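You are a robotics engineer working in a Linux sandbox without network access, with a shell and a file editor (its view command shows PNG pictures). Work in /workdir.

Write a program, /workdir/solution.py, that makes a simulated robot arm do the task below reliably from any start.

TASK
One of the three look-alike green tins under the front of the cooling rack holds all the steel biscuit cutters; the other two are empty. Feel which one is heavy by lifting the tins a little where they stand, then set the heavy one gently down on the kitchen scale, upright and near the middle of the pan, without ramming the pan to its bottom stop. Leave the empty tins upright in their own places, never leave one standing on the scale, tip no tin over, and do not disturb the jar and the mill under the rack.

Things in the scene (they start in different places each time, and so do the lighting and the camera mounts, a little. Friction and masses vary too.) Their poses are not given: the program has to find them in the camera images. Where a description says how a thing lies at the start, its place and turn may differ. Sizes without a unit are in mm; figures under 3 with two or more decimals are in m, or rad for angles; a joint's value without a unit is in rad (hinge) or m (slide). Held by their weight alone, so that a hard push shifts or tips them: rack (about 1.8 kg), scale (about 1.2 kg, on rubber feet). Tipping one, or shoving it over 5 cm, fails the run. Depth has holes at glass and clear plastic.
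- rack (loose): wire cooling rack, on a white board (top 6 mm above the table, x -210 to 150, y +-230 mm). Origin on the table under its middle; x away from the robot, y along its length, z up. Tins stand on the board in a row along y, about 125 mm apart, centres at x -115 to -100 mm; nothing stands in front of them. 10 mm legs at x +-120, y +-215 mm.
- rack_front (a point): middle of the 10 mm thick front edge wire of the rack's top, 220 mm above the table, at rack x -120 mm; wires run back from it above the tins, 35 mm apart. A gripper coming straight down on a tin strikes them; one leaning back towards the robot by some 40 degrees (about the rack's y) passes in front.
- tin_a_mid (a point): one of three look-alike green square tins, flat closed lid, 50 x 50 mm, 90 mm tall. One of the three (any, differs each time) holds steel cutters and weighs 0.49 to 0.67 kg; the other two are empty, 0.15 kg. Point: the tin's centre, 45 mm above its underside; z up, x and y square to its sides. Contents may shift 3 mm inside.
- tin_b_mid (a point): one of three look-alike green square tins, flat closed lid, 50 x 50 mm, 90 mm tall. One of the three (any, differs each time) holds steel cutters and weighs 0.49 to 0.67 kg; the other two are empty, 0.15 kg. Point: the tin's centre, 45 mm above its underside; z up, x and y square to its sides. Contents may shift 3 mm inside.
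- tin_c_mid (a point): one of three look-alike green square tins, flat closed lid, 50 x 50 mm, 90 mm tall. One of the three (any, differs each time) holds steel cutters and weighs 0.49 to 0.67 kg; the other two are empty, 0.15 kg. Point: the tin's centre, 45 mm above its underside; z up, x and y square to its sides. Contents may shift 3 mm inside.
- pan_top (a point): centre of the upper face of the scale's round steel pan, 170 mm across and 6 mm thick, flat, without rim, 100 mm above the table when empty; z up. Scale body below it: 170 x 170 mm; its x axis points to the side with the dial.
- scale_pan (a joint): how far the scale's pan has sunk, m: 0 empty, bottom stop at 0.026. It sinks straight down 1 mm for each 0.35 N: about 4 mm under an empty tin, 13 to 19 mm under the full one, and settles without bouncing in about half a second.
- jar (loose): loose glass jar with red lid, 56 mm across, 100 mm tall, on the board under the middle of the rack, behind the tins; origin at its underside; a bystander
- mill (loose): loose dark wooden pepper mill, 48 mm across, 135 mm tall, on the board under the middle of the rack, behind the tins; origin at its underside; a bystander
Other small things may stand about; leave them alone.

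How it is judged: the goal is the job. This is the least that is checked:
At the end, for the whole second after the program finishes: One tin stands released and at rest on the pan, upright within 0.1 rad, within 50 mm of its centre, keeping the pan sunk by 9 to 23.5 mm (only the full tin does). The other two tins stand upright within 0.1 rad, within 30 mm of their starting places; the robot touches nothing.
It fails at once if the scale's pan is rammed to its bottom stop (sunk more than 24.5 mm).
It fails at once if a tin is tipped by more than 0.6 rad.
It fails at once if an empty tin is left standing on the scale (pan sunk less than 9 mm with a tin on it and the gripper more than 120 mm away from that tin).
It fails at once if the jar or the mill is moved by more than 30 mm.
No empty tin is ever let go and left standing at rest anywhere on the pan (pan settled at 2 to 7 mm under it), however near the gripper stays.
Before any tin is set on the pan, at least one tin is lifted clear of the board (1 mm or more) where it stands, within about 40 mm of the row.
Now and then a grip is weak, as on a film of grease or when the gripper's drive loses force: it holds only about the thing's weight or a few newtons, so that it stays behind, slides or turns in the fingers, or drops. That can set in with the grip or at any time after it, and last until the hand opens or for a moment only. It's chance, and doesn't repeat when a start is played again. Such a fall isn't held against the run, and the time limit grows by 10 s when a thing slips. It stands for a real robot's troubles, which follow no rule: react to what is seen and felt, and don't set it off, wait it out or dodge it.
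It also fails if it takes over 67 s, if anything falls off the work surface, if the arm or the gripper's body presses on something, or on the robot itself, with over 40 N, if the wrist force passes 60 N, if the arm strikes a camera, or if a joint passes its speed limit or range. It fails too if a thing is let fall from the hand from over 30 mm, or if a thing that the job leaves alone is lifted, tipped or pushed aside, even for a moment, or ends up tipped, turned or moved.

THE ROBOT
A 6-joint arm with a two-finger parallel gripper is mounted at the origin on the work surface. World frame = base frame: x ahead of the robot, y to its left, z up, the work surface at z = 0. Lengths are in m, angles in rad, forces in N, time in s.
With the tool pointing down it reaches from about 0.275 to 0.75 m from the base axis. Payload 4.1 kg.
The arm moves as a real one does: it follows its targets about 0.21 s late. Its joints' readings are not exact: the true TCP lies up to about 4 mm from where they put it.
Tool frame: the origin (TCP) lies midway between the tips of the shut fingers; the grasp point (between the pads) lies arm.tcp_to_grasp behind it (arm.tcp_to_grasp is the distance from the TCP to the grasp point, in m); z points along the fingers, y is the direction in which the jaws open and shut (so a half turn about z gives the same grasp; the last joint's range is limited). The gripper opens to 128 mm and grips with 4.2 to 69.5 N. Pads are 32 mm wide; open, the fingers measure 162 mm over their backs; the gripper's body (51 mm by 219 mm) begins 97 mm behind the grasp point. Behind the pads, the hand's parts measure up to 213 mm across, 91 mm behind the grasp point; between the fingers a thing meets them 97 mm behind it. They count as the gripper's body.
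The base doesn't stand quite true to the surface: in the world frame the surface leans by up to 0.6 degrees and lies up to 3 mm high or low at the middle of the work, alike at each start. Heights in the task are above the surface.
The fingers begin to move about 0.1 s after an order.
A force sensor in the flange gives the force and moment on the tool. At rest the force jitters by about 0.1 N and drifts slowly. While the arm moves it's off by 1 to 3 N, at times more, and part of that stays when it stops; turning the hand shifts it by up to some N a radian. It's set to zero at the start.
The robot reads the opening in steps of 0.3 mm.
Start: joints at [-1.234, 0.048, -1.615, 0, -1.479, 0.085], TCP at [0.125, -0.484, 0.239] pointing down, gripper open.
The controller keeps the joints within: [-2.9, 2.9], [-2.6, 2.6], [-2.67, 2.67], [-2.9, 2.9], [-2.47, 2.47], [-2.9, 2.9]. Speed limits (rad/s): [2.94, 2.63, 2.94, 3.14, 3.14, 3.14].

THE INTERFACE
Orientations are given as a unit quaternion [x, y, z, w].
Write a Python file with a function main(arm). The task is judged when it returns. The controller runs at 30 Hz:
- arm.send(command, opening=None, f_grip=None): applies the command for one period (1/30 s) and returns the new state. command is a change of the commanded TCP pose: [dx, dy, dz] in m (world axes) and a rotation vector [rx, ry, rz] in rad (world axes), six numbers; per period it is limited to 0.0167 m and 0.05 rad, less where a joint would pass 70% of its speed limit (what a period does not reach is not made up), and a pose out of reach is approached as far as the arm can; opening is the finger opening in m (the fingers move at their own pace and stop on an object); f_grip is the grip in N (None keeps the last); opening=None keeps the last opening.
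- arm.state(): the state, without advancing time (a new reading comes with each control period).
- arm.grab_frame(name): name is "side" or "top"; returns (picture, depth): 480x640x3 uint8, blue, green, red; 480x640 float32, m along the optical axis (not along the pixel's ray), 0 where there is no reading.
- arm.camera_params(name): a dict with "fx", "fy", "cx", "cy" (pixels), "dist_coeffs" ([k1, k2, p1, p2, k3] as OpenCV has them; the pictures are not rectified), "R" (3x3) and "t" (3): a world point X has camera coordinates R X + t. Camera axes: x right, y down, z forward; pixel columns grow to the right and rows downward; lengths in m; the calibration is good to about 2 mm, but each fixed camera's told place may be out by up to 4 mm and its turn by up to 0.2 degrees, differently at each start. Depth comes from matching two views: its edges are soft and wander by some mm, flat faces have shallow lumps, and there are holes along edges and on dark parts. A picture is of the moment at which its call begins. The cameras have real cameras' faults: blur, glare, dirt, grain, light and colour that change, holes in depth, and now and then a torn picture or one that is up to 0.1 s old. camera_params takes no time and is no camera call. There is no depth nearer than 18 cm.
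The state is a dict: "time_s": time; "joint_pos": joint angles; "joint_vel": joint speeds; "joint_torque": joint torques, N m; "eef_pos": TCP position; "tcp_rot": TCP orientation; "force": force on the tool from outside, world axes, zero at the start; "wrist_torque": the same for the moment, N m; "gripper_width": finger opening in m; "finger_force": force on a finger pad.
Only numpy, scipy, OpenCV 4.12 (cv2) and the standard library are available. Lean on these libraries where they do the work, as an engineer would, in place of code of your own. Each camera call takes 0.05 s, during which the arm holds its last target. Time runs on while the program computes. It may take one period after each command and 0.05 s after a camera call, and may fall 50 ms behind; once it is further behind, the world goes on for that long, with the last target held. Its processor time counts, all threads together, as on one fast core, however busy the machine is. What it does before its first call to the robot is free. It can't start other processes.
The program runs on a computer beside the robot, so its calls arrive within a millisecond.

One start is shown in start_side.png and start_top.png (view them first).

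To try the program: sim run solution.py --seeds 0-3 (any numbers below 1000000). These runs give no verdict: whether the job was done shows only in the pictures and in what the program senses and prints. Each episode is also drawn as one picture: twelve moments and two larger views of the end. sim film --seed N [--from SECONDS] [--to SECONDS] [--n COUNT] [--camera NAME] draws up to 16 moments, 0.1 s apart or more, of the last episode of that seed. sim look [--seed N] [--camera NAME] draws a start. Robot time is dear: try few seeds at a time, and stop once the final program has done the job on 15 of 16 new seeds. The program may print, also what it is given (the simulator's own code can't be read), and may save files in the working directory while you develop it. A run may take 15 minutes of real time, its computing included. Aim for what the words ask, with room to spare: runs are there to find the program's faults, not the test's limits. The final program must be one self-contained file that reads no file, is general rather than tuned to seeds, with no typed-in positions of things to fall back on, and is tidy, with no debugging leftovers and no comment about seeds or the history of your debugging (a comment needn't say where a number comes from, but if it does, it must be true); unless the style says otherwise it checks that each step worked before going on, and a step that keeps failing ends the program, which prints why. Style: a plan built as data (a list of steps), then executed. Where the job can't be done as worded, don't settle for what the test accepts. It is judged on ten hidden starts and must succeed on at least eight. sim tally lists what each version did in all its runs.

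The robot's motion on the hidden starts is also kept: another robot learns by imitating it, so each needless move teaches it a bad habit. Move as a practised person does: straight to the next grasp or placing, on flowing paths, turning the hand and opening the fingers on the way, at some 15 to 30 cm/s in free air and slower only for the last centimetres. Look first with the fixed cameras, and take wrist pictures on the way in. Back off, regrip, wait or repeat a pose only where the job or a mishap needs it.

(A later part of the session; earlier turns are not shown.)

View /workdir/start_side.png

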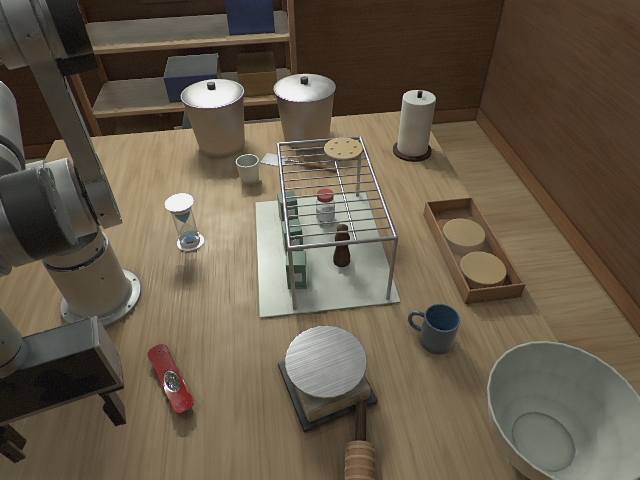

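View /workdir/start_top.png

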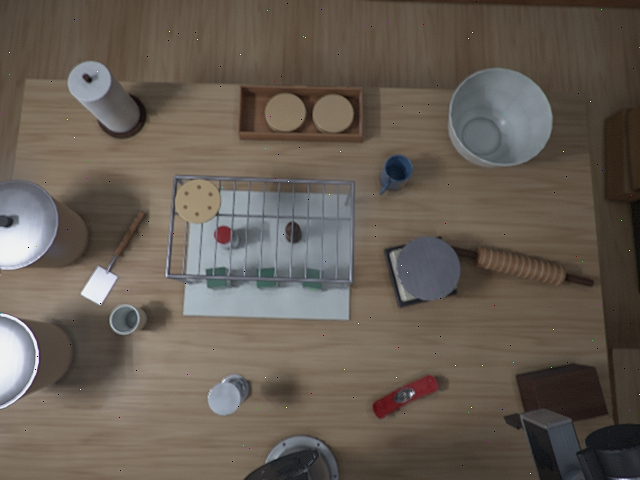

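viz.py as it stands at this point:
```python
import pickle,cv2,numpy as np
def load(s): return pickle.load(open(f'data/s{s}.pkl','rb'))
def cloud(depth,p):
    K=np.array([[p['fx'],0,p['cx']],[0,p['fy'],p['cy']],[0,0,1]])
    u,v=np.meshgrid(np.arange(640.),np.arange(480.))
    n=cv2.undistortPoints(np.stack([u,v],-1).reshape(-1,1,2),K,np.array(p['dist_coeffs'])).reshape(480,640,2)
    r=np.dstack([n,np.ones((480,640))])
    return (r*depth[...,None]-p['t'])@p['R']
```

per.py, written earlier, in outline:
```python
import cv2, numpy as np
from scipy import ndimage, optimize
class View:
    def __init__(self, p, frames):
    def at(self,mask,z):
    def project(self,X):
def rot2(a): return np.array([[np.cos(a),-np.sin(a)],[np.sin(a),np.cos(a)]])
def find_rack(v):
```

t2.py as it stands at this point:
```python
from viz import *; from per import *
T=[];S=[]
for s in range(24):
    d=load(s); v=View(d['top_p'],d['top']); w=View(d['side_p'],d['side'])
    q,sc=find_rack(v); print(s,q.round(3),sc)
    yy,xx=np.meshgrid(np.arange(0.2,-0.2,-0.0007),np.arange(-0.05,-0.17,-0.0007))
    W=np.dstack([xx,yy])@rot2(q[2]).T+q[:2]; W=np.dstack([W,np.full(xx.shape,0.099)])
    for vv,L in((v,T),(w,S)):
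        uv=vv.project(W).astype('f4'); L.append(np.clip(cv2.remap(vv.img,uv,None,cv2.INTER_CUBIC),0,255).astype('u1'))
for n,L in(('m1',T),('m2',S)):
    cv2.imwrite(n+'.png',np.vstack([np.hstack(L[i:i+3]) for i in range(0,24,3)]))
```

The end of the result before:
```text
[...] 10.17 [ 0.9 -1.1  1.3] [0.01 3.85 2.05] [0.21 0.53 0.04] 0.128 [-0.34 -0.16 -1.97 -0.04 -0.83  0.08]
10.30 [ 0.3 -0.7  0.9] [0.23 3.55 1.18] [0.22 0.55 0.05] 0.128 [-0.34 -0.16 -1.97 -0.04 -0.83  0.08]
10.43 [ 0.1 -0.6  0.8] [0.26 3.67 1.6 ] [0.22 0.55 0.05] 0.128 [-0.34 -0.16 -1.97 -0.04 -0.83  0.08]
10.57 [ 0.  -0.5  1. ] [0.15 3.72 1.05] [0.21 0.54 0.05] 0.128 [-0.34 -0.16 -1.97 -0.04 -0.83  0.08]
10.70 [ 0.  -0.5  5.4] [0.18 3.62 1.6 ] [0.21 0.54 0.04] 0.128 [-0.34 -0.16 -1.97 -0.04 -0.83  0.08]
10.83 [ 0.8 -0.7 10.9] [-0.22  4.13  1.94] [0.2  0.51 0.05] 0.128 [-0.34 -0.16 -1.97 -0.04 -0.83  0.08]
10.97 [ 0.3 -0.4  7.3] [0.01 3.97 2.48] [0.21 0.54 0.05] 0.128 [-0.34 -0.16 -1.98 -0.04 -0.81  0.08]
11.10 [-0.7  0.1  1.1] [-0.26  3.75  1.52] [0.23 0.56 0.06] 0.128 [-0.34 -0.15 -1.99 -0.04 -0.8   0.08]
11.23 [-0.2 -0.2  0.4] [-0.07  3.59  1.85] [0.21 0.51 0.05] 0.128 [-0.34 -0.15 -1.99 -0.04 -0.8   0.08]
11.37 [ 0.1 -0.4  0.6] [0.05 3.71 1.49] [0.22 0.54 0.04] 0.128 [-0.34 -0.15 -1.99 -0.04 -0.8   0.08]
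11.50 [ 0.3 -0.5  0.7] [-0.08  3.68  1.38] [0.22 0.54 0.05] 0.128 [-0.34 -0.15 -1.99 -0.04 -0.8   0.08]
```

```bash
cd /workdir; cat >> per.py <<'E'
CELL=0.001
def patch(v,image,frame,half,z):
    xx,yy=np.meshgrid(np.arange(-half[0],half[0]+1)*CELL,np.arange(-half[1],half[1]+1)*CELL,indexing='ij')
    W=np.dstack([xx,yy])@rot2(frame[2]).T+frame[:2]
    W=np.dstack([W,np.full(xx.shape,z)])
    return cv2.remap(image,v.project(W).astype('f4'),None,cv2.INTER_LINEAR),W
def square(a):
    g=np.arange(-42,43)*CELL; xx,yy=np.meshgrid(g,g,indexing='ij')
    d=abs(np.dstack([xx,yy])@rot2(a)).max(-1)-0.025
    return (1/(1+np.exp(np.clip(d/0.001,-30,30)))).astype('f4'),(abs(d)<0.008).astype('f4')
def ncc(I,M,T,B):
    c=lambda a,b: cv2.matchTemplate(a,b,cv2.TM_CCORR)
    n=c(M,B);si=c(M*I,B);st=c(M,B*T)
    cov=c(M*I,B*T)-si*st/n
    return cov/np.sqrt(np.maximum((c(M*I*I,B)-si*si/n)*(c(M,B*T*T)-st*st/n),1e-9))
def fit_lid(v,rack,y0,dbg=None):
    fr=np.r_[rack[:2]+rot2(rack[2])@[-0.1075,y0],rack[2]]
    im=cv2.medianBlur(v.img,3)+8
    green=np.log(im[...,1]/im[...,2])
    I,W=patch(v,green,fr,(58,66),0.099)
    H,_=patch(v,v.h.astype('f4'),fr,(58,66),0.099)
    top=v.eye+(W-v.eye)*((v.eye[2]-0.223)/(v.eye[2]-0.099))
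    loc=(top[...,:2]-rack[:2])@rot2(rack[2])
    M=(abs(loc[...,0]+0.12)>0.007).astype('f4')
    MH=M*((H>-0.02)&(H<0.12))
    best=(-9,)
    for a in np.arange(-0.3,0.31,0.03):
        T,B=square(a)
        s1=ncc(I,M,T,B); s2=ncc(H*MH,MH,T,B)
        S=s1+0.3*s2
        i=np.unravel_index(S.argmax(),S.shape)
        if S[i]>best[0]: best=(S[i],np.array([-0.1075+(i[0]-16)*CELL,y0+(i[1]-24)*CELL,a]),s1[i],s2[i])
    return best[1:]
def find_pan(v):
    m=((abs(v.h-0.1)<0.012)).astype('u1')
    m=cv2.morphologyEx(m,cv2.MORPH_CLOSE,np.ones((3,3)));m=cv2.morphologyEx(m,cv2.MORPH_OPEN,np.ones((7,7)))
    best=(9,)
    for c in cv2.findContours(m,cv2.RETR_EXTERNAL,cv2.CHAIN_APPROX_NONE)[0]:
        if len(c)<100: continue
        P=v.at((c[:,0,1],c[:,0,0]),0.103)
        r=optimize.least_squares(lambda q:np.linalg.norm(P-q[:2],axis=1)-q[2],np.r_[P.mean(0),0.085],loss='soft_l1',f_scale=0.002)
        e=abs(r.x[2]-0.082)+np.mean(abs(r.fun))
        if e<best[0]: best=(e,r.x)
    return best
E
cat > t2.py <<'E'
from viz import *; from per import *
import time
np.set_printoptions(suppress=True,linewidth=200)
T=[]
for s in range(24):
    d=load(s); t=time.process_time(); v=View(d['top_p'],d['top']); w=View(d['side_p'],d['side'])
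    q,sc=find_rack(v)
    yy,xx=np.meshgrid(np.arange(0.2,-0.2,-0.0007),np.arange(-0.05,-0.17,-0.0007))
    W=np.dstack([xx,yy])@rot2(q[2]).T+q[:2]; W=np.dstack([W,np.full(xx.shape,0.099)])
    im=np.clip(cv2.remap(v.img,v.project(W).astype('f4'),None,cv2.INTER_CUBIC),0,255).astype('u1')
    o=''
    for y in (-.125,0,.125):
        p,a,b=fit_lid(v,q,y); o+=f'{(p*[1000,1000,1]).round(2)} {a:.2f} {b:.2f} '
        c=np.array([[1,1],[1,-1],[-1,-1],[-1,1]])*0.025@rot2(p[2]).T+p[:2]
        cv2.polylines(im,[np.round(np.c_[(0.2-c[:,1]),(-0.05-c[:,0])]/0.0007).astype('i4')],True,(0,0,255))
    a=find_pan(v);b=find_pan(w)
    print(s,o,'pan',a[1].round(3),round(a[0],4),((b[1]-a[1])*1000).round(1),round(time.process_time()-t,2))
    T.append(im)
cv2.imwrite('m1.png',np.vstack([np.hstack(T[i:i+3]) for i in range(0,24,3)]))
E
OMP_NUM_THREADS=1 python3 t2.py
```

View /workdir/m1.png

```text
0 [-105.5  -121.     -0.24] 0.74 0.86 [-107.5     5.      0.15] 0.91 0.88 [-102.5   115.     -0.18] 0.93 0.78  pan [ 0.591 -0.262  0.08 ] 0.0033 [-1.6 -4.6  0.7] 0.85
1 [-111.5  -125.     -0.06] 0.91 0.85 [-107.5    -7.     -0.03] 0.92 0.86 [-110.5   125.      0.03] 0.83 0.84  pan [ 0.522 -0.24   0.079] 0.0039 [ 2.5 -9.9  1.7] 0.84
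2 [-107.5  -123.      0.06] 0.87 0.82 [-112.5     0.     -0.21] 0.89 0.78 [-110.5   123.     -0.15] 0.87 0.82  pan [ 0.513 -0.317  0.08 ] 0.0035 [ 5.5 -1.   0.6] 0.86
3 [-115.5  -123.      0.27] 0.91 0.87 [-105.5    -6.     -0.09] 0.86 0.89 [-108.5   126.     -0.12] 0.87 0.75  pan [ 0.469 -0.254  0.08 ] 0.0036 [1.7 0.8 0.3] 0.84
4 [-108.5  -125.      0.03] 0.91 0.85 [-106.5    -5.      0.03] 0.89 0.78 [-109.5   123.     -0.24] 0.86 0.75  pan [ 0.479 -0.239  0.081] 0.0029 [ 1.6 -5.9 -0. ] 0.81
5 [-114.5  -126.     -0.09] 0.95 0.89 [-115.5     5.     -0.18] 0.94 0.85 [-109.5   128.      0.15] 0.89 0.75  pan [ 0.609 -0.258  0.08 ] 0.0039 [-0.1 -1.8  0.9] 0.8
6 [-108.5  -128.      0.03] 0.86 0.86 [-101.5     3.      0.15] 0.89 0.83 [-103.5  127.    -0. ] 0.90 0.81  pan [ 0.534 -0.343  0.08 ] 0.0035 [-0.1  4.2  0.8] 0.79
7 [-113.5  -122.      0.18] 0.92 0.85 [-106.5    -3.      0.27] 0.88 0.84 [-101.5   124.     -0.12] 0.91 0.86  pan [ 0.497 -0.321  0.08 ] 0.0041 [-0.4  0.8  0.6] 0.79
8 [-104.5  -126.     -0.09] 0.90 0.91 [-114.5     0.     -0.06] 0.94 0.90 [-113.5   119.     -0.15] 0.89 0.85  pan [ 0.538 -0.282  0.081] 0.0027 [ 1.4 -4.5  0.2] 0.82
9 [-105.5  -118.      0.21] 0.87 0.82 [-114.5    -1.     -0.18] 0.92 0.76 [-115.5   127.      0.12] 0.91 0.87  pan [ 0.586 -0.253  0.08 ] 0.0036 [-6.8 -2.1  0.4] 0.8
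10 [-108.5  -128.      0.15] 0.93 0.84 [-109.5     7.      0.21] 0.89 0.73 [-107.5   125.     -0.15] 0.87 0.78  pan [ 0.564 -0.26   0.079] 0.0044 [5.  0.3 1.8] 0.79
11 [-109.5  -127.     -0.03] 0.83 0.91 [-111.5   -3.     0.3] 0.85 0.78 [-107.5   123.     -0.03] 0.91 0.79  pan [ 0.564 -0.319  0.079] 0.0041 [ 6.3 -1.5  1.3] 0.76
12 [-110.5  -129.     -0.21] 0.91 0.80 [-101.5    -2.     -0.18] 0.86 0.87 [-106.5  128.    -0. ] 0.89 0.82  pan [ 0.545 -0.24   0.079] 0.0038 [ 0.7 -8.5  1. ] 0.77
13 [-110.5  -122.      0.12] 0.92 0.84 [-108.5     2.     -0.09] 0.93 0.73 [-104.5  122.    -0. ] 0.92 0.82  pan [ 0.526 -0.279  0.08 ] 0.003 [-6.3 -5.1  1.3] 0.8
14 [-107.5  -123.      0.03] 0.90 0.88 [-108.5     1.      0.09] 0.93 0.87 [-106.5   127.     -0.18] 0.92 0.83  pan [ 0.508 -0.353  0.081] 0.0028 [-0.5 -6.5  0.8] 0.79
15 [-107.5  -130.      0.15] 0.93 0.86 [-108.5     5.     -0.06] 0.95 0.82 [-107.5   126.      0.09] 0.88 0.74  pan [ 0.561 -0.237  0.08 ] 0.0038 [ 0.5 -4.7  0.1] 0.8
16 [-106.5  -131.      0.15] 0.93 0.90 [-114.5     2.      0.18] 0.95 0.87 [-114.5   124.      0.12] 0.93 0.80  pan [ 0.564 -0.264  0.08 ] 0.0034 [ 4.1 -3.   0.8] 0.81
17 [-114.5  -125.      0.09] 0.90 0.89 [-106.5    -7.     -0.27] 0.89 0.86 [-116.5   129.      0.03] 0.90 0.82  pan [ 0.456 -0.355  0.079] 0.0045 [ 5.8 -2.5  2.8] 0.79
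18 [-101.5  -124.      0.06] 0.93 0.86 [-108.5    -6.     -0.21] 0.92 0.83 [-102.5   128.      0.03] 0.88 0.81  pan [ 0.604 -0.249  0.08 ] 0.0039 [-0.6 -0.1  0.4] 0.78
19 [-102.5  -121.      0.15] 0.91 0.91 [-107.5    -1.      0.09] 0.91 0.89 [-108.5   121.     -0.09] 0.89 0.80  pan [ 0.501 -0.341  0.08 ] 0.0037 [-1.1 -5.9  1.2] 0.77
20 [-111.5  -131.      0.09] 0.83 0.89 [-106.5     0.      0.21] 0.87 0.85 [-110.5   119.     -0.06] 0.83 0.82  pan [ 0.488 -0.275  0.08 ] 0.0037 [-1.1 -2.7  0.6] 0.76
21 [-106.5  -120.      0.06] 0.94 0.90 [-101.5     0.      0.03] 0.94 0.75 [-100.5   119.     -0.15] 0.93 0.78  pan [ 0.561 -0.317  0.08 ] 0.0035 [-7.  -7.9  1.2] 0.77
22 [-109.5  -119.     -0.21] 0.88 0.90 [-115.5     0.      0.15] 0.92 0.86 [-108.5   121.      0.12] 0.90 0.87  pan [ 0.574 -0.267  0.081] 0.0029 [1.1 0.6 0.5] 0.77
23 [-107.5  -122.     -0.12] 0.89 0.91 [-105.5    -3.     -0.12] 0.90 0.85 [-115.5   122.     -0.18] 0.89 0.80  pan [ 0.479 -0.291  0.079] 0.0044 [-3.5 -3.1  1.7] 0.8
```

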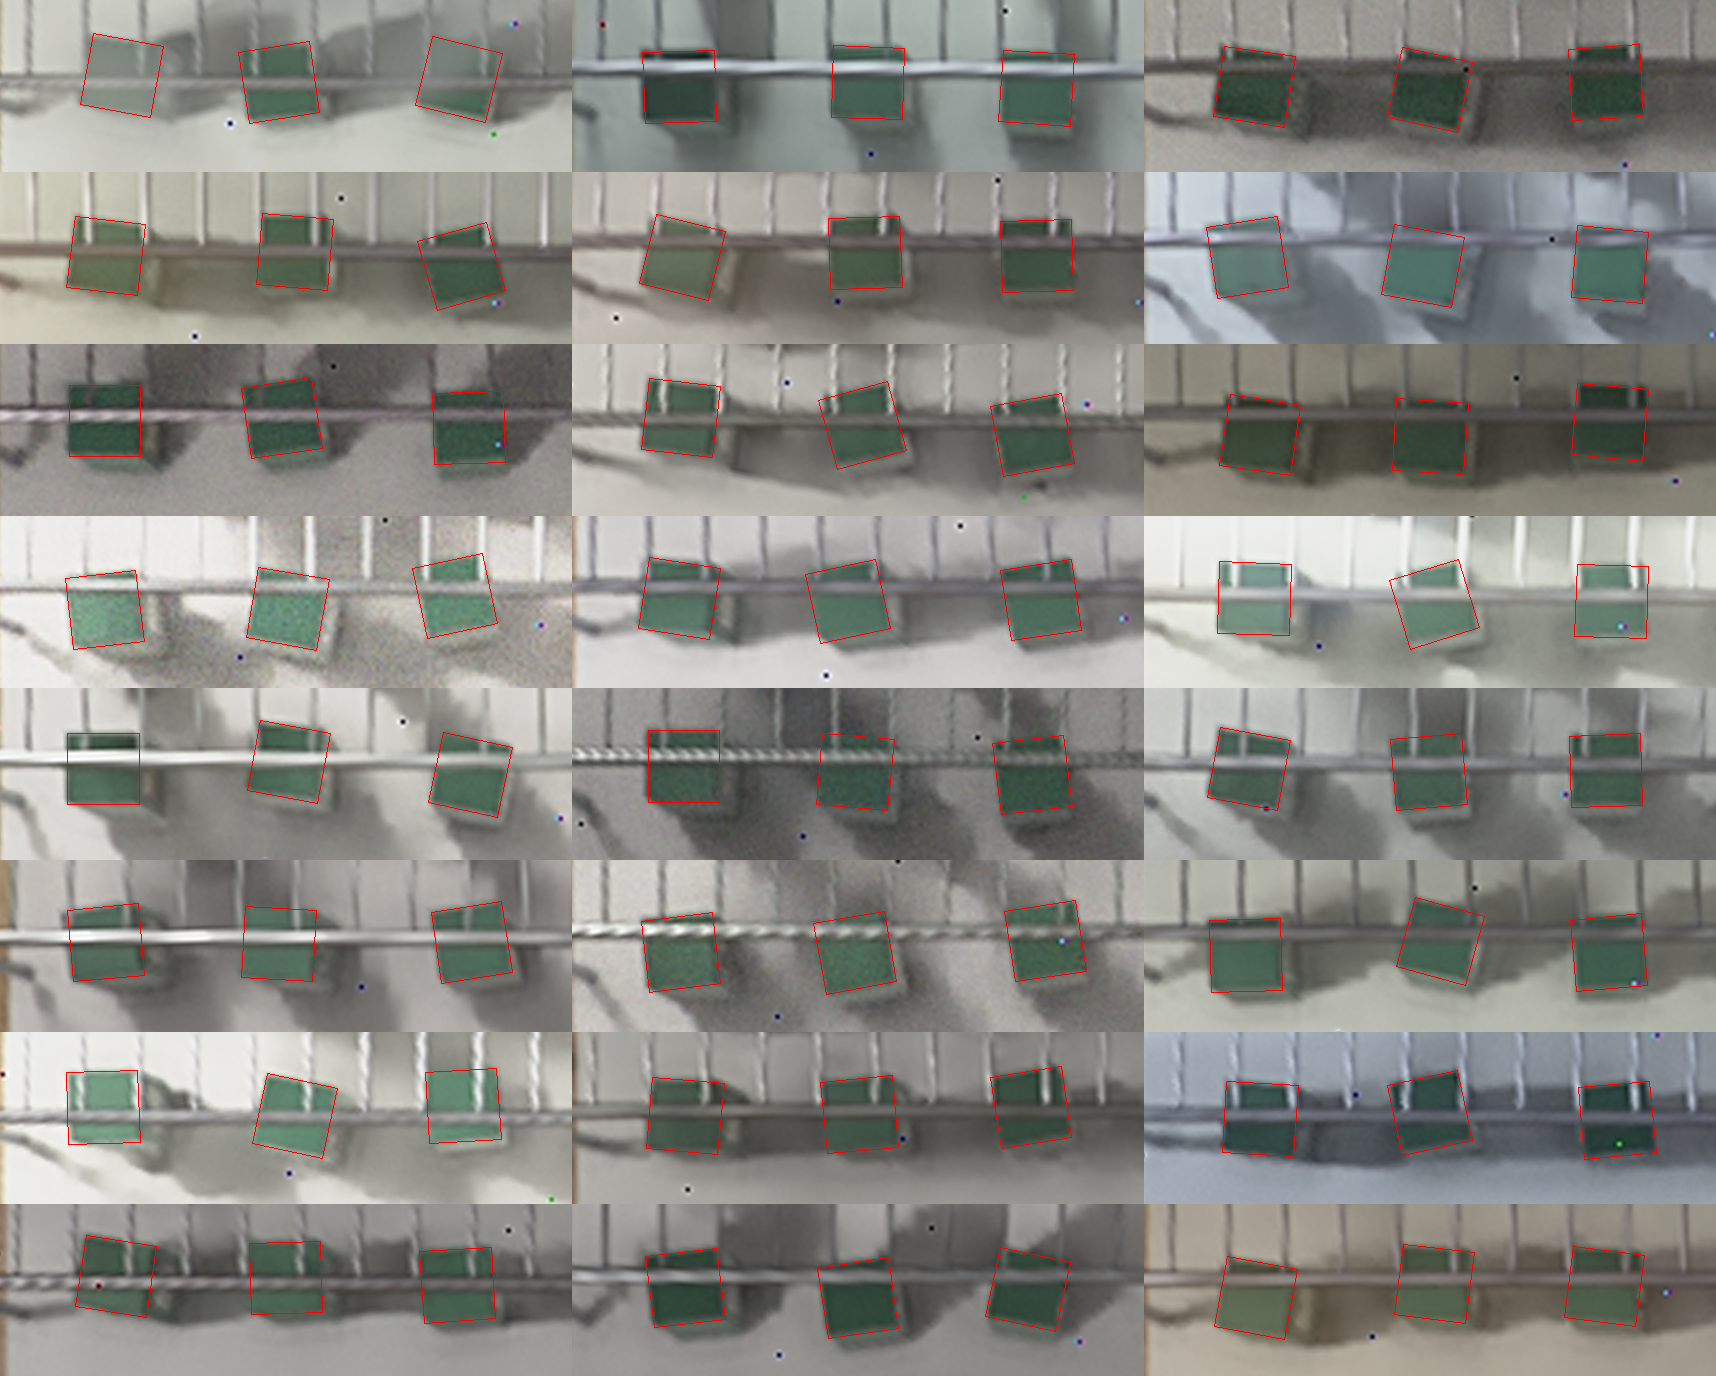

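```bash
cd /workdir; cat > k2.py <<'E'
import numpy as np
from scipy.spatial.transform import Rotation as Rot
np.set_printoptions(suppress=True,linewidth=200,precision=2)
AX=np.array([[0,0,1],[0,1,0],[0,-1,0],[0,0,1],[0,-1,0],[0,0,1.]])
LK=np.array([[0,0,.3176],[0,0.0174,.3643],[0,0,0.4826],[0,-.0598,0],[0,0,.3986],[0,0,0]])
def fk(q):
    R=np.eye(3);p=np.zeros(3);O=[];A=[]
    for r,a,l in zip(Rot.from_rotvec(AX*q[:,None]).as_matrix(),AX,LK):
        O.append(p);A.append(R@a);R=R@r;p=p+R@l
    A=np.array(A)
    return p,R@np.diag([-1,-1,1]),np.vstack([np.cross(A,p-np.array(O)).T,A.T])
def ik(p,R,q):
    for i in range(40):
        a,b,J=fk(q);e=np.r_[p-a,Rot.from_matrix(R@b.T).as_rotvec()]
        if abs(e).max()<1e-5:return q,np.linalg.svd(J)[1][-1]
        d=np.linalg.solve(J.T@J+1e-5*np.eye(6),J.T@e);q=q+d*min(1,.3/abs(d).max())
    return q*np.nan,0
def ori(yaw,lean): return Rot.from_euler('ZYX',[yaw,-lean,np.pi]).as_matrix()
if __name__=='__main__':
  print(fk(np.array([-1.2341,.04858,-1.6156,0,-1.4789,.0849]))[0])
  for rack in ([.60,.08,0],[.60,.15,.25],[.6,.15,-.25],[.67,.14,0],[.72,.22,-.25],[.72,.1,.25]):
   c,s=np.cos(rack[2]),np.sin(rack[2])
   for y in(-.125,0,.125):
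    g=np.r_[rack[:2]+np.array([[c,-s],[s,c]])@[-.11,y],.07]
    for lean in (35,40,45):
      o=''
      for dy in(-.15,.15):
        R=ori(rack[2]+dy,np.radians(lean));q0=np.array([np.arctan2(g[1],g[0]),0,-2.2,0,-.6,0])
        q,sv=ik(g+R[:,2]*.0115,R,q0);q2,_=ik(g-R[:,2]*.07,R,q)
        o+=f'{q[2:5]} {q2[2:5]} | '
      print(rack,y,lean,o)
E
python3 k2.py
```

```text
[ 0.12 -0.48  0.24]
[0.6, 0.08, 0] -0.125 35 [-2.59 -0.41 -0.36] [-2.62 -0.28 -0.68] | [-2.46  0.39 -0.45] [-2.51  0.3  -0.72] | 
[0.6, 0.08, 0] -0.125 40 [-2.7  -0.69 -0.24] [-2.75 -0.38 -0.63] | [-2.51  0.61 -0.4 ] [-2.6   0.42 -0.68] | 
[0.6, 0.08, 0] -0.125 45 [-2.83 -1.53 -0.04] [-2.88 -0.49 -0.62] | [-2.55  0.94 -0.39] [-2.68  0.58 -0.67] | 
[0.6, 0.08, 0] 0 35 [-2.56 -0.81 -0.49] [-2.58 -0.6  -0.78] | [-2.56 -0.29 -0.35] [-2.6  -0.19 -0.66] | 
[0.6, 0.08, 0] 0 40 [-2.66 -1.11 -0.44] [-2.69 -0.77 -0.76] | [-2.67 -0.52 -0.21] [-2.73 -0.27 -0.6 ] | 
numpy/linalg/_linalg.py:2431: RuntimeWarning: invalid value encountered in det
  r = _umath_linalg.det(a, signature=signature)
Traceback (most recent call last):
  File "/workdir/k2.py", line 29, in <module>
    q,sv=ik(g+R[:,2]*.0115,R,q0);q2,_=ik(g-R[:,2]*.07,R,q)
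                                      ~~^^^^^^^^^^^^^^^^^^
  File "/workdir/k2.py", line 14, in ik
    a,b,J=fk(q);e=np.r_[p-a,Rot.from_matrix(R@b.T).as_rotvec()]
                            ~~~~~~~~~~~~~~~^^^^^^^
  File "scipy/spatial/transform/_rotation.pyx", line 1159, in scipy.spatial.transform._rotation.Rotation.from_matrix
numpy.linalg.LinAlgError: SVD did not converge
```

```bash
cd /workdir; cat > solution.py <<'E'
"""Find the heavy tin under the cooling rack by hefting, and stand it on the kitchen scale.

A hand pose is [x, y, z, yaw, lean]: the grasp point, the heading of the fingers, and how far
they lean from straight down towards that heading. The jaws always shut horizontally.
A flat pose (rack, tin) is [x, y, yaw]. Units are m, rad, N and s.
"""
from collections import deque

import cv2
import numpy as np
from scipy import ndimage, optimize
from scipy.spatial.transform import Rotation

cv2.setNumThreads(1)
DT = 1 / 30

# The scene
BOARD_TOP = 0.006
RACK_TOP = 0.22
RACK_HALF = np.array([0.12, 0.215])
WIRE_RADIUS = 0.005
ROW_X, ROW_Y = -0.1075, (-0.125, 0.0, 0.125)
TIN_HALF, TIN_HEIGHT = 0.025, 0.09
PAN_TOP, PAN_RADIUS, PAN_STIFFNESS = 0.1, 0.085, 350.0

# The arm: joint axes and the link after each joint at zero angles, fitted to its own readings
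AXES = np.array([[0, 0, 1], [0, 1, 0], [0, -1, 0], [0, 0, 1], [0, -1, 0], [0, 0, 1.0]])
LINKS = np.array([[0, 0, 0.3176], [0, 0.0174, 0.3643], [0, 0, 0.4826],
                  [0, -0.0598, 0], [0, 0, 0.3986], [0, 0, 0]])
JOINT_RANGE = np.array([2.9, 2.6, 2.67, 2.9, 2.47, 2.9])
JOINT_SPEED = np.array([2.94, 2.63, 2.94, 3.14, 3.14, 3.14])
SENSOR_TO_GRASP = 0.27

# The way of working
GRASP_HEIGHT = 0.064
OPENING = 0.088
FIRM_GRIP, LIGHT_GRIP = 40.0, 7.0
HEFT_HEIGHT = 0.014
STANDOFF = 0.085
HOVER = 0.03
FREE_SPEED, NEAR_SPEED, ACCELERATION = 0.28, 0.07, 0.7
UP = np.array([0, 0, 1.0, 0, 0])


class Failure(Exception):
    """The job cannot go on."""


def turn(angle):
    c, s = np.cos(angle), np.sin(angle)
    return np.array([[c, -s], [s, c]])


def to_world(frame, xy):
    return np.asarray(xy) @ turn(frame[2]).T + frame[:2]


def to_frame(frame, xy):
    return (np.asarray(xy) - frame[:2]) @ turn(frame[2])


# ---------------------------------------------------------------- seeing

class View:
    """A few frames of one fixed camera, merged, with each pixel's height above the table."""

    def __init__(self, arm, name, frames=3):
        p = arm.camera_params(name)
        self.R, self.t = np.asarray(p["R"]), np.asarray(p["t"])
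        self.K = np.array([[p["fx"], 0, p["cx"]], [0, p["fy"], p["cy"]], [0, 0, 1.0]])
        self.dist = np.asarray(p["dist_coeffs"], float)
        self.eye = -self.t @ self.R
        pictures, depths = zip(*(arm.grab_frame(name) for _ in range(frames)))
        picture = cv2.medianBlur(np.median(pictures, axis=0).astype("f4"), 3) + 8
        self.green = np.log(picture[..., 1] / picture[..., 2])
        depth = np.median(depths, axis=0)
        pixels = np.dstack(np.meshgrid(np.arange(640.0), np.arange(480.0)))
        flat = cv2.undistortPoints(pixels.reshape(-1, 1, 2), self.K, self.dist)
        self.rays = np.dstack([flat.reshape(480, 640, 2), np.ones((480, 640))]) @ self.R
        cloud = self.eye + self.rays * depth[..., None]
        self.plane = self.fit_table(cloud[::4, ::4].reshape(-1, 3))
        height = cloud[..., 2] - cloud[..., :2] @ self.plane[:2] - self.plane[2]
        self.height = np.where(depth > 0, height, -1).astype("f4")

    @staticmethod
    def fit_table(points):
        points = points[np.all(abs(points - [0.52, 0, 0]) < [0.38, 0.6, 0.03], axis=1)]
        basis = np.c_[points[:, :2], np.ones(len(points))]
        keep = np.ones(len(points), bool)
        for tolerance in (0.015, 0.008, 0.005, 0.004):
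            plane = np.linalg.lstsq(basis[keep], points[keep, 2], rcond=None)[0]
            keep = abs(basis @ plane - points[:, 2]) < tolerance
        return plane

    def table_z(self, xy):
        """Depth is biased by more than the table can be off, so its level is bounded."""
        middle = np.array([0.5, 0.0])
        level = np.clip(middle @ self.plane[:2] + self.plane[2], -0.003, 0.003)
        return level + (xy - middle) @ self.plane[:2]

    def at_height(self, pixels, z):
        rays = self.rays[pixels]
        return self.eye[:2] + rays[:, :2] * (z - self.eye[2]) / rays[:, 2:]

    def sample(self, image, xy, z):
        """The image's values where it shows a grid of points at height z."""
        seen = np.dstack([xy, np.full(xy.shape[:2], z)]) @ self.R.T + self.t
        x, y = seen[..., 0] / seen[..., 2], seen[..., 1] / seen[..., 2]
        k1, k2, _, _, k3 = self.dist
        r2 = x * x + y * y
        radial = 1 + r2 * (k1 + r2 * (k2 + r2 * k3))
        uv = np.dstack([x * radial, y * radial]) * self.K.diagonal()[:2] + self.K[:2, 2]
        return cv2.remap(image, uv.astype("f4"), None, cv2.INTER_LINEAR)


def grid(half_x, half_y):
    """Points 1 mm apart around the origin; the half sizes are in mm."""
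    return np.dstack(np.mgrid[-half_x:half_x + 1, -half_y:half_y + 1]) * 0.001


def find_rack(view):
    """Match the outline of the rack's top to the points at its height."""
    points = view.at_height((view.height > 0.17) & (view.height < 0.235), RACK_TOP)
    cell, low = 0.006, np.array([0.1, -0.6])
    counts = np.histogram2d(*((points - low) / cell + 0.5).T, (np.arange(161), np.arange(201)))[0]
    occupied = cv2.GaussianBlur((counts > 0).astype("f4"), (0, 0), 1)
    corners = np.array([[1, 1], [1, -1], [-1, -1], [-1, 1]]) * RACK_HALF
    best, guess = 0, None
    for yaw in np.arange(-0.7, 0.71, 0.035):
        outline = np.zeros((101, 101), "f4")
        cv2.polylines(outline, [np.rint(corners @ turn(yaw).T / cell + 50)[:, ::-1].astype("i4")], True, 1)
        score = cv2.filter2D(occupied, -1, outline / outline.sum(), borderType=cv2.BORDER_CONSTANT)
        if score.max() > best:
            best = score.max()
            guess = np.r_[low + cell * np.array(np.unravel_index(score.argmax(), score.shape)), yaw]
    if best < 0.3:
        return None

    def off_outline(rack, xy):
        return (abs(to_frame(rack, xy)) - RACK_HALF).max(axis=1)

    near = points[abs(off_outline(guess, points)) < 0.012]
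    return optimize.least_squares(off_outline, guess, args=(near,), loss="cauchy", f_scale=0.003).x


def masked_match(image, valid, template, support):
    """Normalised correlation over the pixels that are valid and in the template's support."""
    def total(a, b):
        return cv2.matchTemplate(a.astype("f4"), b.astype("f4"), cv2.TM_CCORR)

    n = np.maximum(total(valid, support), 1)
    image_sum, template_sum = total(valid * image, support), total(valid, support * template)
    covariance = total(valid * image, support * template) - image_sum * template_sum / n
    image_spread = total(valid * image ** 2, support) - image_sum ** 2 / n
    template_spread = total(valid, support * template ** 2) - template_sum ** 2 / n
    return covariance / np.sqrt(np.maximum(image_spread * template_spread, 1e-6))


def find_lid(view, rack, guess, z, yaws):
    """Match a green, raised square at height z near the flat pose guess."""
    xy = to_world(guess, grid(60, 66))
    green, height = view.sample(view.green, xy, z), view.sample(view.height, xy, z)
    eye = view.eye
    crossing = to_frame(rack, eye[:2] + (xy - eye[:2]) * (eye[2] - RACK_TOP) / (eye[2] - z))
    visible = abs(crossing[..., 0] + RACK_HALF[0]) > 0.007
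    measured = visible & (height > -0.02) & (height < z + 0.025)
    best, pose = 0.65, None
    for yaw in yaws:
        outside = abs(grid(42, 42) @ turn(yaw)).max(axis=-1) - TIN_HALF
        lid, rim = 1 / (1 + np.exp(outside / 0.001)), abs(outside) < 0.008
        score = masked_match(green, visible, lid, rim) + 0.3 * masked_match(height, measured, lid, rim)
        if score.max() > best:
            best = score.max()
            shift = np.unravel_index(score.argmax(), score.shape) - np.array(score.shape) // 2
            pose = np.r_[to_world(guess, shift * 0.001), guess[2] + yaw]
    return pose


def find_pan(view):
    """The centre of the pan-sized disc at the pan's height."""
    level = (abs(view.height - PAN_TOP) < 0.012).astype("u1")
    level = cv2.morphologyEx(level, cv2.MORPH_CLOSE, np.ones((3, 3)))
    level = cv2.morphologyEx(level, cv2.MORPH_OPEN, np.ones((7, 7)))
    best, centre = 0.018, None
    for contour in cv2.findContours(level, cv2.RETR_EXTERNAL, cv2.CHAIN_APPROX_NONE)[0]:
        if len(contour) < 100:
            continue
        rim = view.at_height((contour[:, 0, 1], contour[:, 0, 0]), PAN_TOP)
        fit = optimize.least_squares(lambda c: np.linalg.norm(rim - c[:2], axis=1) - c[2],
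                                     np.r_[rim.mean(axis=0), PAN_RADIUS], loss="soft_l1", f_scale=0.002)
        error = abs(fit.x[2] - PAN_RADIUS) + abs(fit.fun).mean()
        if error < best:
            best, centre = error, fit.x[:2]
    return centre


# ---------------------------------------------------------------- choosing poses and paths

def orientation(poses):
    poses = np.asarray(poses)
    yaw, lean = poses[..., 3], poses[..., 4]
    return Rotation.from_euler("ZYX", np.stack([yaw, -lean, np.full_like(yaw, np.pi)], axis=-1))


def backed_off(poses, distance):
    """The poses moved back along the fingers."""
    poses = np.array(poses)
    poses[..., :3] -= distance * orientation(poses).as_matrix()[..., 2]
    return poses


def joint_angles(poses, tcp_to_grasp):
    """Inverse kinematics of many poses at once; a pose that is not reached gives nan."""
    goal = orientation(poses).as_matrix()
    target = poses[:, :3] + tcp_to_grasp * goal[..., 2]
    q = np.tile([0, 0, -2.0, 0, -0.8, 0], (len(poses), 1))
    q[:, 0] = np.arctan2(poses[:, 1], poses[:, 0])
    q[:, 5] = q[:, 0] - poses[:, 3]
    for _ in range(20):
        R, tip, origins, axes = np.eye(3), np.zeros_like(target), [], []
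        for angle, axis, link in zip(q.T, AXES, LINKS):
            R = R @ Rotation.from_rotvec(angle[:, None] * axis).as_matrix()
            origins.append(tip)
            axes.append(R @ axis)
            tip = tip + R @ link
        twist = Rotation.from_matrix(goal @ (R * [-1, -1, 1]).transpose(0, 2, 1), ).as_rotvec()
        error = np.c_[target - tip, twist]
        if abs(error).max() < 1e-4:
            break
        Jt = np.stack([np.c_[np.cross(a, tip - o), a] for a, o in zip(axes, origins)], axis=1)
        step = np.linalg.solve(Jt @ Jt.transpose(0, 2, 1) + 1e-5 * np.eye(6), Jt @ error[..., None])[..., 0]
        q += step / np.maximum(1, abs(step).max(axis=1, keepdims=True) / 0.4)
    q[abs(error).max(axis=1) > 2e-3] = np.nan
    return q


def rack_clearance(poses, rack):
    """The gap between the hand's body and the rack's front wire, side wires and front legs."""
    along = np.linspace(0, 1, 40)[:, None]
    x, y = RACK_HALF
    bars = [([-x, -y, RACK_TOP], [-x, y, RACK_TOP])]
    for side in (-y, y):
        bars += [([-x, side, RACK_TOP], [x, side, RACK_TOP]), ([-x, side, RACK_TOP], [-x, side, 0])]
    points = np.vstack([(1 - along) * a + along * b for a, b in bars])
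    points[:, :2] = to_world(rack, points[:, :2])
    local = (points - poses[:, None, :3]) @ orientation(poses).as_matrix()
    outside = abs(local - [0, 0, -0.191]) - [0.0255, 0.11, 0.1]
    gap = np.linalg.norm(np.maximum(outside, 0), axis=-1) + np.minimum(outside.max(axis=-1), 0)
    return gap.min(axis=1) - WIRE_RADIUS


def awkwardness(poses, rack, tcp_to_grasp):
    """Cost of being near the rack, a joint limit or the wrist's singularity; inf if unusable."""
    q = joint_angles(poses, tcp_to_grasp)
    gap = rack_clearance(poses, rack)
    room = (JOINT_RANGE - abs(q)).min(axis=1)
    cost = (np.maximum(0.024 - gap, 0) / 0.006) ** 2 + (np.maximum(0.15 - room, 0) / 0.05) ** 2 \
        + (np.maximum(0.45 + q[:, 4], 0) / 0.12) ** 2
    return np.where((gap > 0.004) & (room > 0.02), cost, np.inf)


def choose_grasp(tin, base_z, rack, tcp_to_grasp):
    """The best of many leaning grasps on a standing tin, from the side its yaw points away from."""
    lean, twist, short = (a.ravel() for a in np.meshgrid(
        np.radians(np.arange(28, 47, 2)), np.arange(-0.25, 0.26, 0.05), [0, 0.004, 0.008]))
    yaw = tin[2] + twist
    poses = np.c_[tin[0] - short * np.cos(yaw), tin[1] - short * np.sin(yaw),
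                  np.full(len(yaw), base_z + GRASP_HEIGHT), yaw, lean]
    cost = (twist / 0.1) ** 2 + (short / 0.005) ** 2 + ((lean - np.radians(40)) / 0.15) ** 2
    cost += ((yaw - rack[2]) / 0.25) ** 2
    cost += np.max([awkwardness(p, rack, tcp_to_grasp)
                    for p in (poses, poses + HEFT_HEIGHT * UP, backed_off(poses, STANDOFF))], axis=0)
    if not np.isfinite(cost.min()):
        raise Failure("no grasp of the tin is both in reach and clear of the rack")
    return poses[cost.argmin()], short[cost.argmin()]


def rounded(waypoints, radius):
    """Closely spaced poses along the waypoints with rounded corners, and the length up to each."""
    scale = np.array([1, 1, 1, 0.2, 0.2])
    points = [np.array(waypoints[0])]
    u = np.linspace(0, 1, 25)[:, None]
    for before, corner, after in zip(waypoints, waypoints[1:], waypoints[2:]):
        a, b = (corner + (end - corner) * min(0.5, radius / (np.linalg.norm((end - corner) * scale) + 1e-9))
                for end in (before, after))
        points += list((1 - u) ** 2 * a + 2 * u * (1 - u) * corner + u ** 2 * b)
    points = np.array(points + [waypoints[-1]])
    length = np.r_[0, np.cumsum(np.linalg.norm(np.diff(points, axis=0) * scale, axis=1) + 1e-9)]
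    s = np.linspace(0, length[-1], max(12, int(length[-1] / 0.004)))
    return np.stack([np.interp(s, length, column) for column in points.T], axis=1), s


def trajectory(waypoints, tcp_to_grasp, speed, radius, slow_end):
    """One pose per period, from rest to rest, within speed, acceleration and joint limits."""
    poses, s = rounded(waypoints, radius)
    ds = s[1]
    limit = np.where(s > s[-1] - slow_end, min(speed, NEAR_SPEED), speed)
    bend = np.linalg.norm(np.gradient(np.gradient(poses[:, :3], ds, axis=0), ds, axis=0), axis=1)
    limit = np.minimum(limit, np.sqrt(ACCELERATION / (bend + 1e-6)))
    if s[-1] > 0.05:
        coarse = np.linspace(0, len(s) - 1, len(s) // 4 + 2).round().astype(int)
        q = joint_angles(poses[coarse], tcp_to_grasp)
        if not np.all(abs(q) < JOINT_RANGE):
            raise Failure("the path leaves the arm's reach")
        rate = (abs(np.gradient(q, s[coarse], axis=0)) / JOINT_SPEED).max(axis=1)
        limit = np.minimum(limit, 0.45 / np.interp(s, s[coarse], rate))
    limit[[0, -1]] = 0
    v = np.sqrt((limit ** 2 + 2 * ACCELERATION * abs(s - s[:, None])).min(axis=1))
    t = np.r_[0, np.cumsum(2 * ds / (v[1:] + v[:-1]))]
    progress = np.interp(np.arange(-1, t[-1] / DT + 3) * DT, t, s)
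    progress = ndimage.uniform_filter1d(progress, 5, mode="nearest")
    return np.stack([np.interp(progress, s, column) for column in poses.T], axis=1)


# ---------------------------------------------------------------- moving and feeling

class Hand:
    """Sends hand poses to the arm and keeps what it felt lately."""

    def __init__(self, arm):
        self.arm = arm
        self.recent = deque([arm.state()], maxlen=30)
        self.tare = np.zeros(6)
        self.pose = self.measured_pose()

    @property
    def state(self):
        return self.recent[-1]

    def measured_pose(self):
        R = Rotation.from_quat(self.state["tcp_rot"]).as_matrix()
        yaw = np.arctan2(R[0, 1], -R[1, 1])
        point = self.state["eef_pos"] - self.arm.tcp_to_grasp * R[:, 2]
        return np.r_[point, yaw, np.arctan2(R[2, 0], -R[2, 2])]

    def send(self, pose, opening=None, grip=None):
        old, new = orientation(self.pose), orientation(pose)
        tip = [0, 0, self.arm.tcp_to_grasp]
        shift = pose[:3] + new.apply(tip) - self.pose[:3] - old.apply(tip)
        self.recent.append(self.arm.send(np.r_[shift, (new * old.inv()).as_rotvec()], opening, grip))
        self.pose = np.array(pose)

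    def hold(self, seconds, opening=None, grip=None):
        for _ in range(round(seconds / DT)):
            self.send(self.pose, opening, grip)

    def move(self, waypoints, speed=FREE_SPEED, radius=0.04, slow_end=0.0, opening=None, grip=None, stop=None):
        """Follow the waypoints; returns False if stop() ended the move early."""
        for pose in trajectory([self.pose, *waypoints], self.arm.tcp_to_grasp, speed, radius, slow_end):
            self.send(pose, opening, grip)
            if stop and stop():
                return False
        return True

    def wrench(self, periods):
        """Mean force and moment of the last periods, in the hand's axes."""
        states = list(self.recent)[-periods:]
        R = Rotation.from_quat([s["tcp_rot"] for s in states]).inv()
        return np.r_[R.apply([s["force"] for s in states]).mean(axis=0),
                     R.apply([s["wrist_torque"] for s in states]).mean(axis=0)]

    def load(self, periods=4):
        """The weight hanging in the fingers, from the moment, which is steadier than the force."""
        return -(self.wrench(periods) - self.tare)[4] / (SENSOR_TO_GRASP * np.sin(self.pose[4]))

    def holds_tin(self):
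        return abs(self.state["gripper_width"] - 2 * TIN_HALF) < 0.006


def main(arm):
    hand = Hand(arm)
    view = View(arm, "top")
    rack, pan = find_rack(view), find_pan(view)
    tins = [find_lid(view, rack, np.r_[to_world(rack, [ROW_X, y]), rack[2]], BOARD_TOP + TIN_HEIGHT, np.arange(-0.24, 0.25, 0.04)) for y in ROW_Y]
    grasps = [choose_grasp(t, view.table_z(t[:2]) + BOARD_TOP, rack, arm.tcp_to_grasp) for t in tins]
    print(arm.state()["time_s"], rack, pan, grasps)
    way = []
    for g, short in grasps:
        hand.move(way + [backed_off(g, STANDOFF + (0 if way else 0.04)), g], slow_end=0.02, opening=OPENING, radius=0.04 if way else 0.06)
        hand.hold(0.2)
        hand.hold(0.1, 0.0, FIRM_GRIP)
        hand.tare = hand.wrench(4)
        hand.hold(0.4)
        hand.move([g + HEFT_HEIGHT * UP], speed=0.06)
        hand.hold(0.35)
        w = hand.load(6)
        print(hand.state["time_s"], "load", w, hand.wrench(6) - hand.tare)
        if abs(w) > 3:
            break
        hand.move([g], speed=0.04, grip=LIGHT_GRIP)
        hand.hold(0.15)
        hand.hold(0.3, OPENING)
        way = [backed_off(g, STANDOFF)]
    z = view.table_z(pan) + PAN_TOP + GRASP_HEIGHT
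    y = to_frame(rack, g[:2])[1]
    px = to_frame(rack, pan)[0]
    over = np.r_[pan, z + HOVER, rack[2], g[4]]
    hand.move([np.r_[to_world(rack, [-0.2, y]), z + HOVER - 0.02, g[3:]], np.r_[to_world(rack, [min(-0.2, px), -0.27]), over[2:]], over, over - 0.02 * UP], radius=0.06, slow_end=0.02)
    hand.move([over - (HOVER + 0.012) * UP], speed=0.03)
    hand.hold(0.6)
    hand.hold(0.4, OPENING)
    hand.move([backed_off(hand.pose, 0.1)])
E
cat > wrap.py <<'E'

import pickle as _pk, time as _tm
_main=main
class _Rec:
    def __init__(s,a): s.a=a; s.log=[]; s.tcp_to_grasp=a.tcp_to_grasp; s.frames=[]
    def send(s,c,o=None,f=None):
        st=s.a.send(c,o,f); s.log.append((st,np.array(c),o,f)); return st
    def grab_frame(s,n):
        f=s.a.grab_frame(n); s.frames.append((s.a.state()['time_s'],n,f)); return f
    def __getattr__(s,k): return getattr(s.a,k)
def main(arm):
    np.set_printoptions(precision=3,suppress=True,linewidth=200)
    r=_Rec(arm)
    try: _main(r)
    finally:
        _pk.dump(dict(log=r.log,frames=r.frames,cam={n:arm.camera_params(n) for n in('top','side')}),open('data/run_%d.pkl'%_tm.time_ns(),'wb'))
E
cat > go.sh <<'E'
#!/bin/bash
cat solution.py wrap.py > dev.py
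for s in "$@"; do sim run dev.py --seeds $s-$s | grep -v '^1 run'; mv data/run_*.pkl data/r$s.pkl; done
E
chmod +x go.sh
cat > off.py <<'E'
from viz import load
import solution as S, numpy as np, time
np.set_printoptions(precision=3,suppress=True,linewidth=200)
class A:
    tcp_to_grasp=.0115
    def __init__(s,d): s.d=d;s.i=0
    def camera_params(s,n): return s.d[n+'_p']
    def grab_frame(s,n): s.i+=1; return s.d[n][s.i%4]
if __name__=='__main__':
  for k in range(24):
    t0=time.process_time();a=A(load(k));v=S.View(a,'top');rack=S.find_rack(v);pan=S.find_pan(v)
    tins=[S.find_lid(v,rack,np.r_[S.to_world(rack,[S.ROW_X,y]),rack[2]],.096,np.arange(-.24,.25,.04)) for y in S.ROW_Y]
    t1=time.process_time();o=''
    for t in tins:
        g,sh=S.choose_grasp(t,.009,rack,.0115);P=np.array([g,g+.014*S.UP,S.backed_off(g,.085)]);q=S.joint_angles(P,.0115)
        o+='| lean %2.0f tw %5.2f sh %.0f gap %2.0f j3 %.2f j5 %.2f '%(np.degrees(g[4]),g[3]-t[2],sh*1e3,S.rack_clearance(P,rack).min()*1e3,q[:,2].min(),q[:,4].max())
    print(k,o,S.to_frame(rack,pan),'%.2f %.2f'%(t1-t0,time.process_time()-t1))
E
OMP_NUM_THREADS=1 python3 off.py
```

```text
0 | lean 38 tw  0.05 sh 0 gap 23 j3 -2.56 j5 -0.51 | lean 40 tw -0.05 sh 0 gap 40 j3 -2.53 j5 -0.43 | lean 46 tw  0.10 sh 0 gap 19 j3 -2.28 j5 -0.71  [ 0.02  -0.369] 0.52 0.15
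1 | lean 34 tw -0.05 sh 0 gap 24 j3 -2.40 j5 -0.37 | lean 36 tw -0.00 sh 0 gap 34 j3 -2.36 j5 -0.42 | lean 40 tw -0.00 sh 0 gap 28 j3 -2.27 j5 -0.48  [-0.151 -0.403] 0.50 0.17
2 | lean 34 tw -0.10 sh 4 gap 18 j3 -2.33 j5 -0.32 | lean 40 tw -0.00 sh 0 gap 35 j3 -2.38 j5 -0.43 | lean 44 tw  0.10 sh 0 gap 21 j3 -2.27 j5 -0.55  [-0.183 -0.441] 0.50 0.15
3 | lean 46 tw -0.05 sh 0 gap 21 j3 -2.52 j5 -0.37 | lean 34 tw -0.00 sh 0 gap 25 j3 -2.40 j5 -0.39 | lean 44 tw  0.05 sh 0 gap 22 j3 -2.46 j5 -0.48  [-0.206 -0.357] 0.50 0.17
4 | lean 34 tw -0.05 sh 4 gap 18 j3 -2.33 j5 -0.33 | lean 32 tw -0.00 sh 0 gap 25 j3 -2.28 j5 -0.39 | lean 46 tw  0.10 sh 4 gap 23 j3 -2.39 j5 -0.54  [-0.249 -0.378] 0.49 0.16
5 | lean 32 tw -0.00 sh 0 gap 23 j3 -2.29 j5 -0.40 | lean 40 tw -0.00 sh 0 gap 37 j3 -2.32 j5 -0.49 | lean 38 tw -0.05 sh 0 gap 30 j3 -2.20 j5 -0.41  [-0.087 -0.405] 0.50 0.17
6 | lean 34 tw -0.10 sh 4 gap 22 j3 -2.39 j5 -0.35 | lean 34 tw -0.05 sh 0 gap 19 j3 -2.30 j5 -0.36 | lean 42 tw -0.00 sh 0 gap 25 j3 -2.29 j5 -0.46  [-0.114 -0.447] 0.50 0.17
7 | lean 46 tw -0.05 sh 0 gap 23 j3 -2.52 j5 -0.53 | lean 40 tw -0.00 sh 0 gap 23 j3 -2.54 j5 -0.35 | lean 40 tw  0.10 sh 4 gap 18 j3 -2.60 j5 -0.36  [-0.214 -0.439] 0.49 0.15
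8 | lean 34 tw -0.05 sh 0 gap 19 j3 -2.36 j5 -0.34 | lean 36 tw -0.00 sh 0 gap 36 j3 -2.39 j5 -0.39 | lean 42 tw  0.05 sh 0 gap 24 j3 -2.34 j5 -0.50  [-0.16  -0.416] 0.49 0.17
9 | lean 46 tw -0.05 sh 4 gap 15 j3 -2.51 j5 -0.23 | lean 40 tw -0.00 sh 0 gap 34 j3 -2.42 j5 -0.47 | lean 38 tw -0.05 sh 0 gap 33 j3 -2.31 j5 -0.40  [-0.113 -0.405] 0.50 0.17
10 | lean 36 tw -0.15 sh 4 gap 20 j3 -2.46 j5 -0.32 | lean 34 tw -0.05 sh 0 gap 21 j3 -2.30 j5 -0.39 | lean 46 tw  0.05 sh 0 gap 20 j3 -2.14 j5 -0.71  [-0.084 -0.434] 0.49 0.16
11 | lean 34 tw -0.05 sh 0 gap 22 j3 -2.46 j5 -0.34 | lean 34 tw -0.05 sh 0 gap 19 j3 -2.44 j5 -0.34 | lean 44 tw -0.00 sh 0 gap 24 j3 -2.52 j5 -0.46  [-0.105 -0.436] 0.48 0.17
12 | lean 36 tw -0.00 sh 0 gap 22 j3 -2.44 j5 -0.39 | lean 40 tw -0.00 sh 0 gap 27 j3 -2.38 j5 -0.49 | lean 40 tw -0.00 sh 0 gap 25 j3 -2.27 j5 -0.48  [-0.129 -0.405] 0.49 0.15
13 | lean 46 tw -0.05 sh 0 gap 24 j3 -2.39 j5 -0.39 | lean 32 tw -0.00 sh 0 gap 23 j3 -2.30 j5 -0.39 | lean 34 tw  0.05 sh 4 gap 22 j3 -2.31 j5 -0.34  [-0.256 -0.416] 0.49 0.16
14 | lean 46 tw  0.05 sh 0 gap 22 j3 -2.44 j5 -0.35 | lean 32 tw -0.00 sh 0 gap 23 j3 -2.32 j5 -0.38 | lean 46 tw  0.10 sh 0 gap 21 j3 -2.54 j5 -0.41  [-0.208 -0.423] 0.48 0.17
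15 | lean 36 tw -0.15 sh 4 gap 20 j3 -2.45 j5 -0.34 | lean 40 tw -0.00 sh 0 gap 39 j3 -2.29 j5 -0.55 | lean 40 tw -0.00 sh 0 gap 30 j3 -2.14 j5 -0.54  [-0.095 -0.463] 0.49 0.14
16 | lean 36 tw -0.10 sh 4 gap 17 j3 -2.47 j5 -0.28 | lean 32 tw -0.05 sh 0 gap 22 j3 -2.36 j5 -0.39 | lean 38 tw -0.05 sh 0 gap 32 j3 -2.35 j5 -0.42  [-0.095 -0.384] 0.48 0.18
17 | lean 36 tw -0.05 sh 4 gap 20 j3 -2.42 j5 -0.30 | lean 40 tw  0.05 sh 0 gap 27 j3 -2.45 j5 -0.42 | lean 40 tw -0.00 sh 0 gap 27 j3 -2.34 j5 -0.48  [-0.221 -0.462] 0.48 0.15
18 | lean 38 tw -0.10 sh 4 gap 18 j3 -2.56 j5 -0.37 | lean 40 tw  0.05 sh 0 gap 33 j3 -2.34 j5 -0.64 | lean 42 tw -0.00 sh 0 gap 23 j3 -2.19 j5 -0.61  [ 0.009 -0.399] 0.49 0.14
19 | lean 38 tw -0.20 sh 4 gap 21 j3 -2.53 j5 -0.30 | lean 38 tw -0.05 sh 0 gap 39 j3 -2.42 j5 -0.39 | lean 42 tw  0.05 sh 0 gap 22 j3 -2.23 j5 -0.59  [-0.151 -0.538] 0.50 0.17
20 | lean 34 tw -0.05 sh 4 gap 18 j3 -2.57 j5 -0.38 | lean 34 tw -0.10 sh 0 gap 23 j3 -2.52 j5 -0.39 | lean 42 tw  0.05 sh 0 gap 25 j3 -2.46 j5 -0.57  [-0.109 -0.39 ] 0.48 0.15
21 | lean 40 tw -0.05 sh 0 gap 21 j3 -2.49 j5 -0.35 | lean 40 tw -0.00 sh 0 gap 38 j3 -2.31 j5 -0.46 | lean 46 tw  0.10 sh 4 gap 22 j3 -2.06 j5 -0.72  [-0.071 -0.539] 0.49 0.14
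22 | lean 34 tw  0.05 sh 0 gap 21 j3 -2.41 j5 -0.34 | lean 32 tw -0.00 sh 0 gap 25 j3 -2.36 j5 -0.38 | lean 34 tw -0.05 sh 0 gap 25 j3 -2.33 j5 -0.39  [-0.121 -0.391] 0.46 0.18
23 | lean 34 tw -0.00 sh 0 gap 22 j3 -2.42 j5 -0.37 | lean 40 tw -0.00 sh 0 gap 34 j3 -2.45 j5 -0.44 | lean 44 tw  0.05 sh 0 gap 22 j3 -2.27 j5 -0.66  [-0.188 -0.442] 0.49 0.15
```

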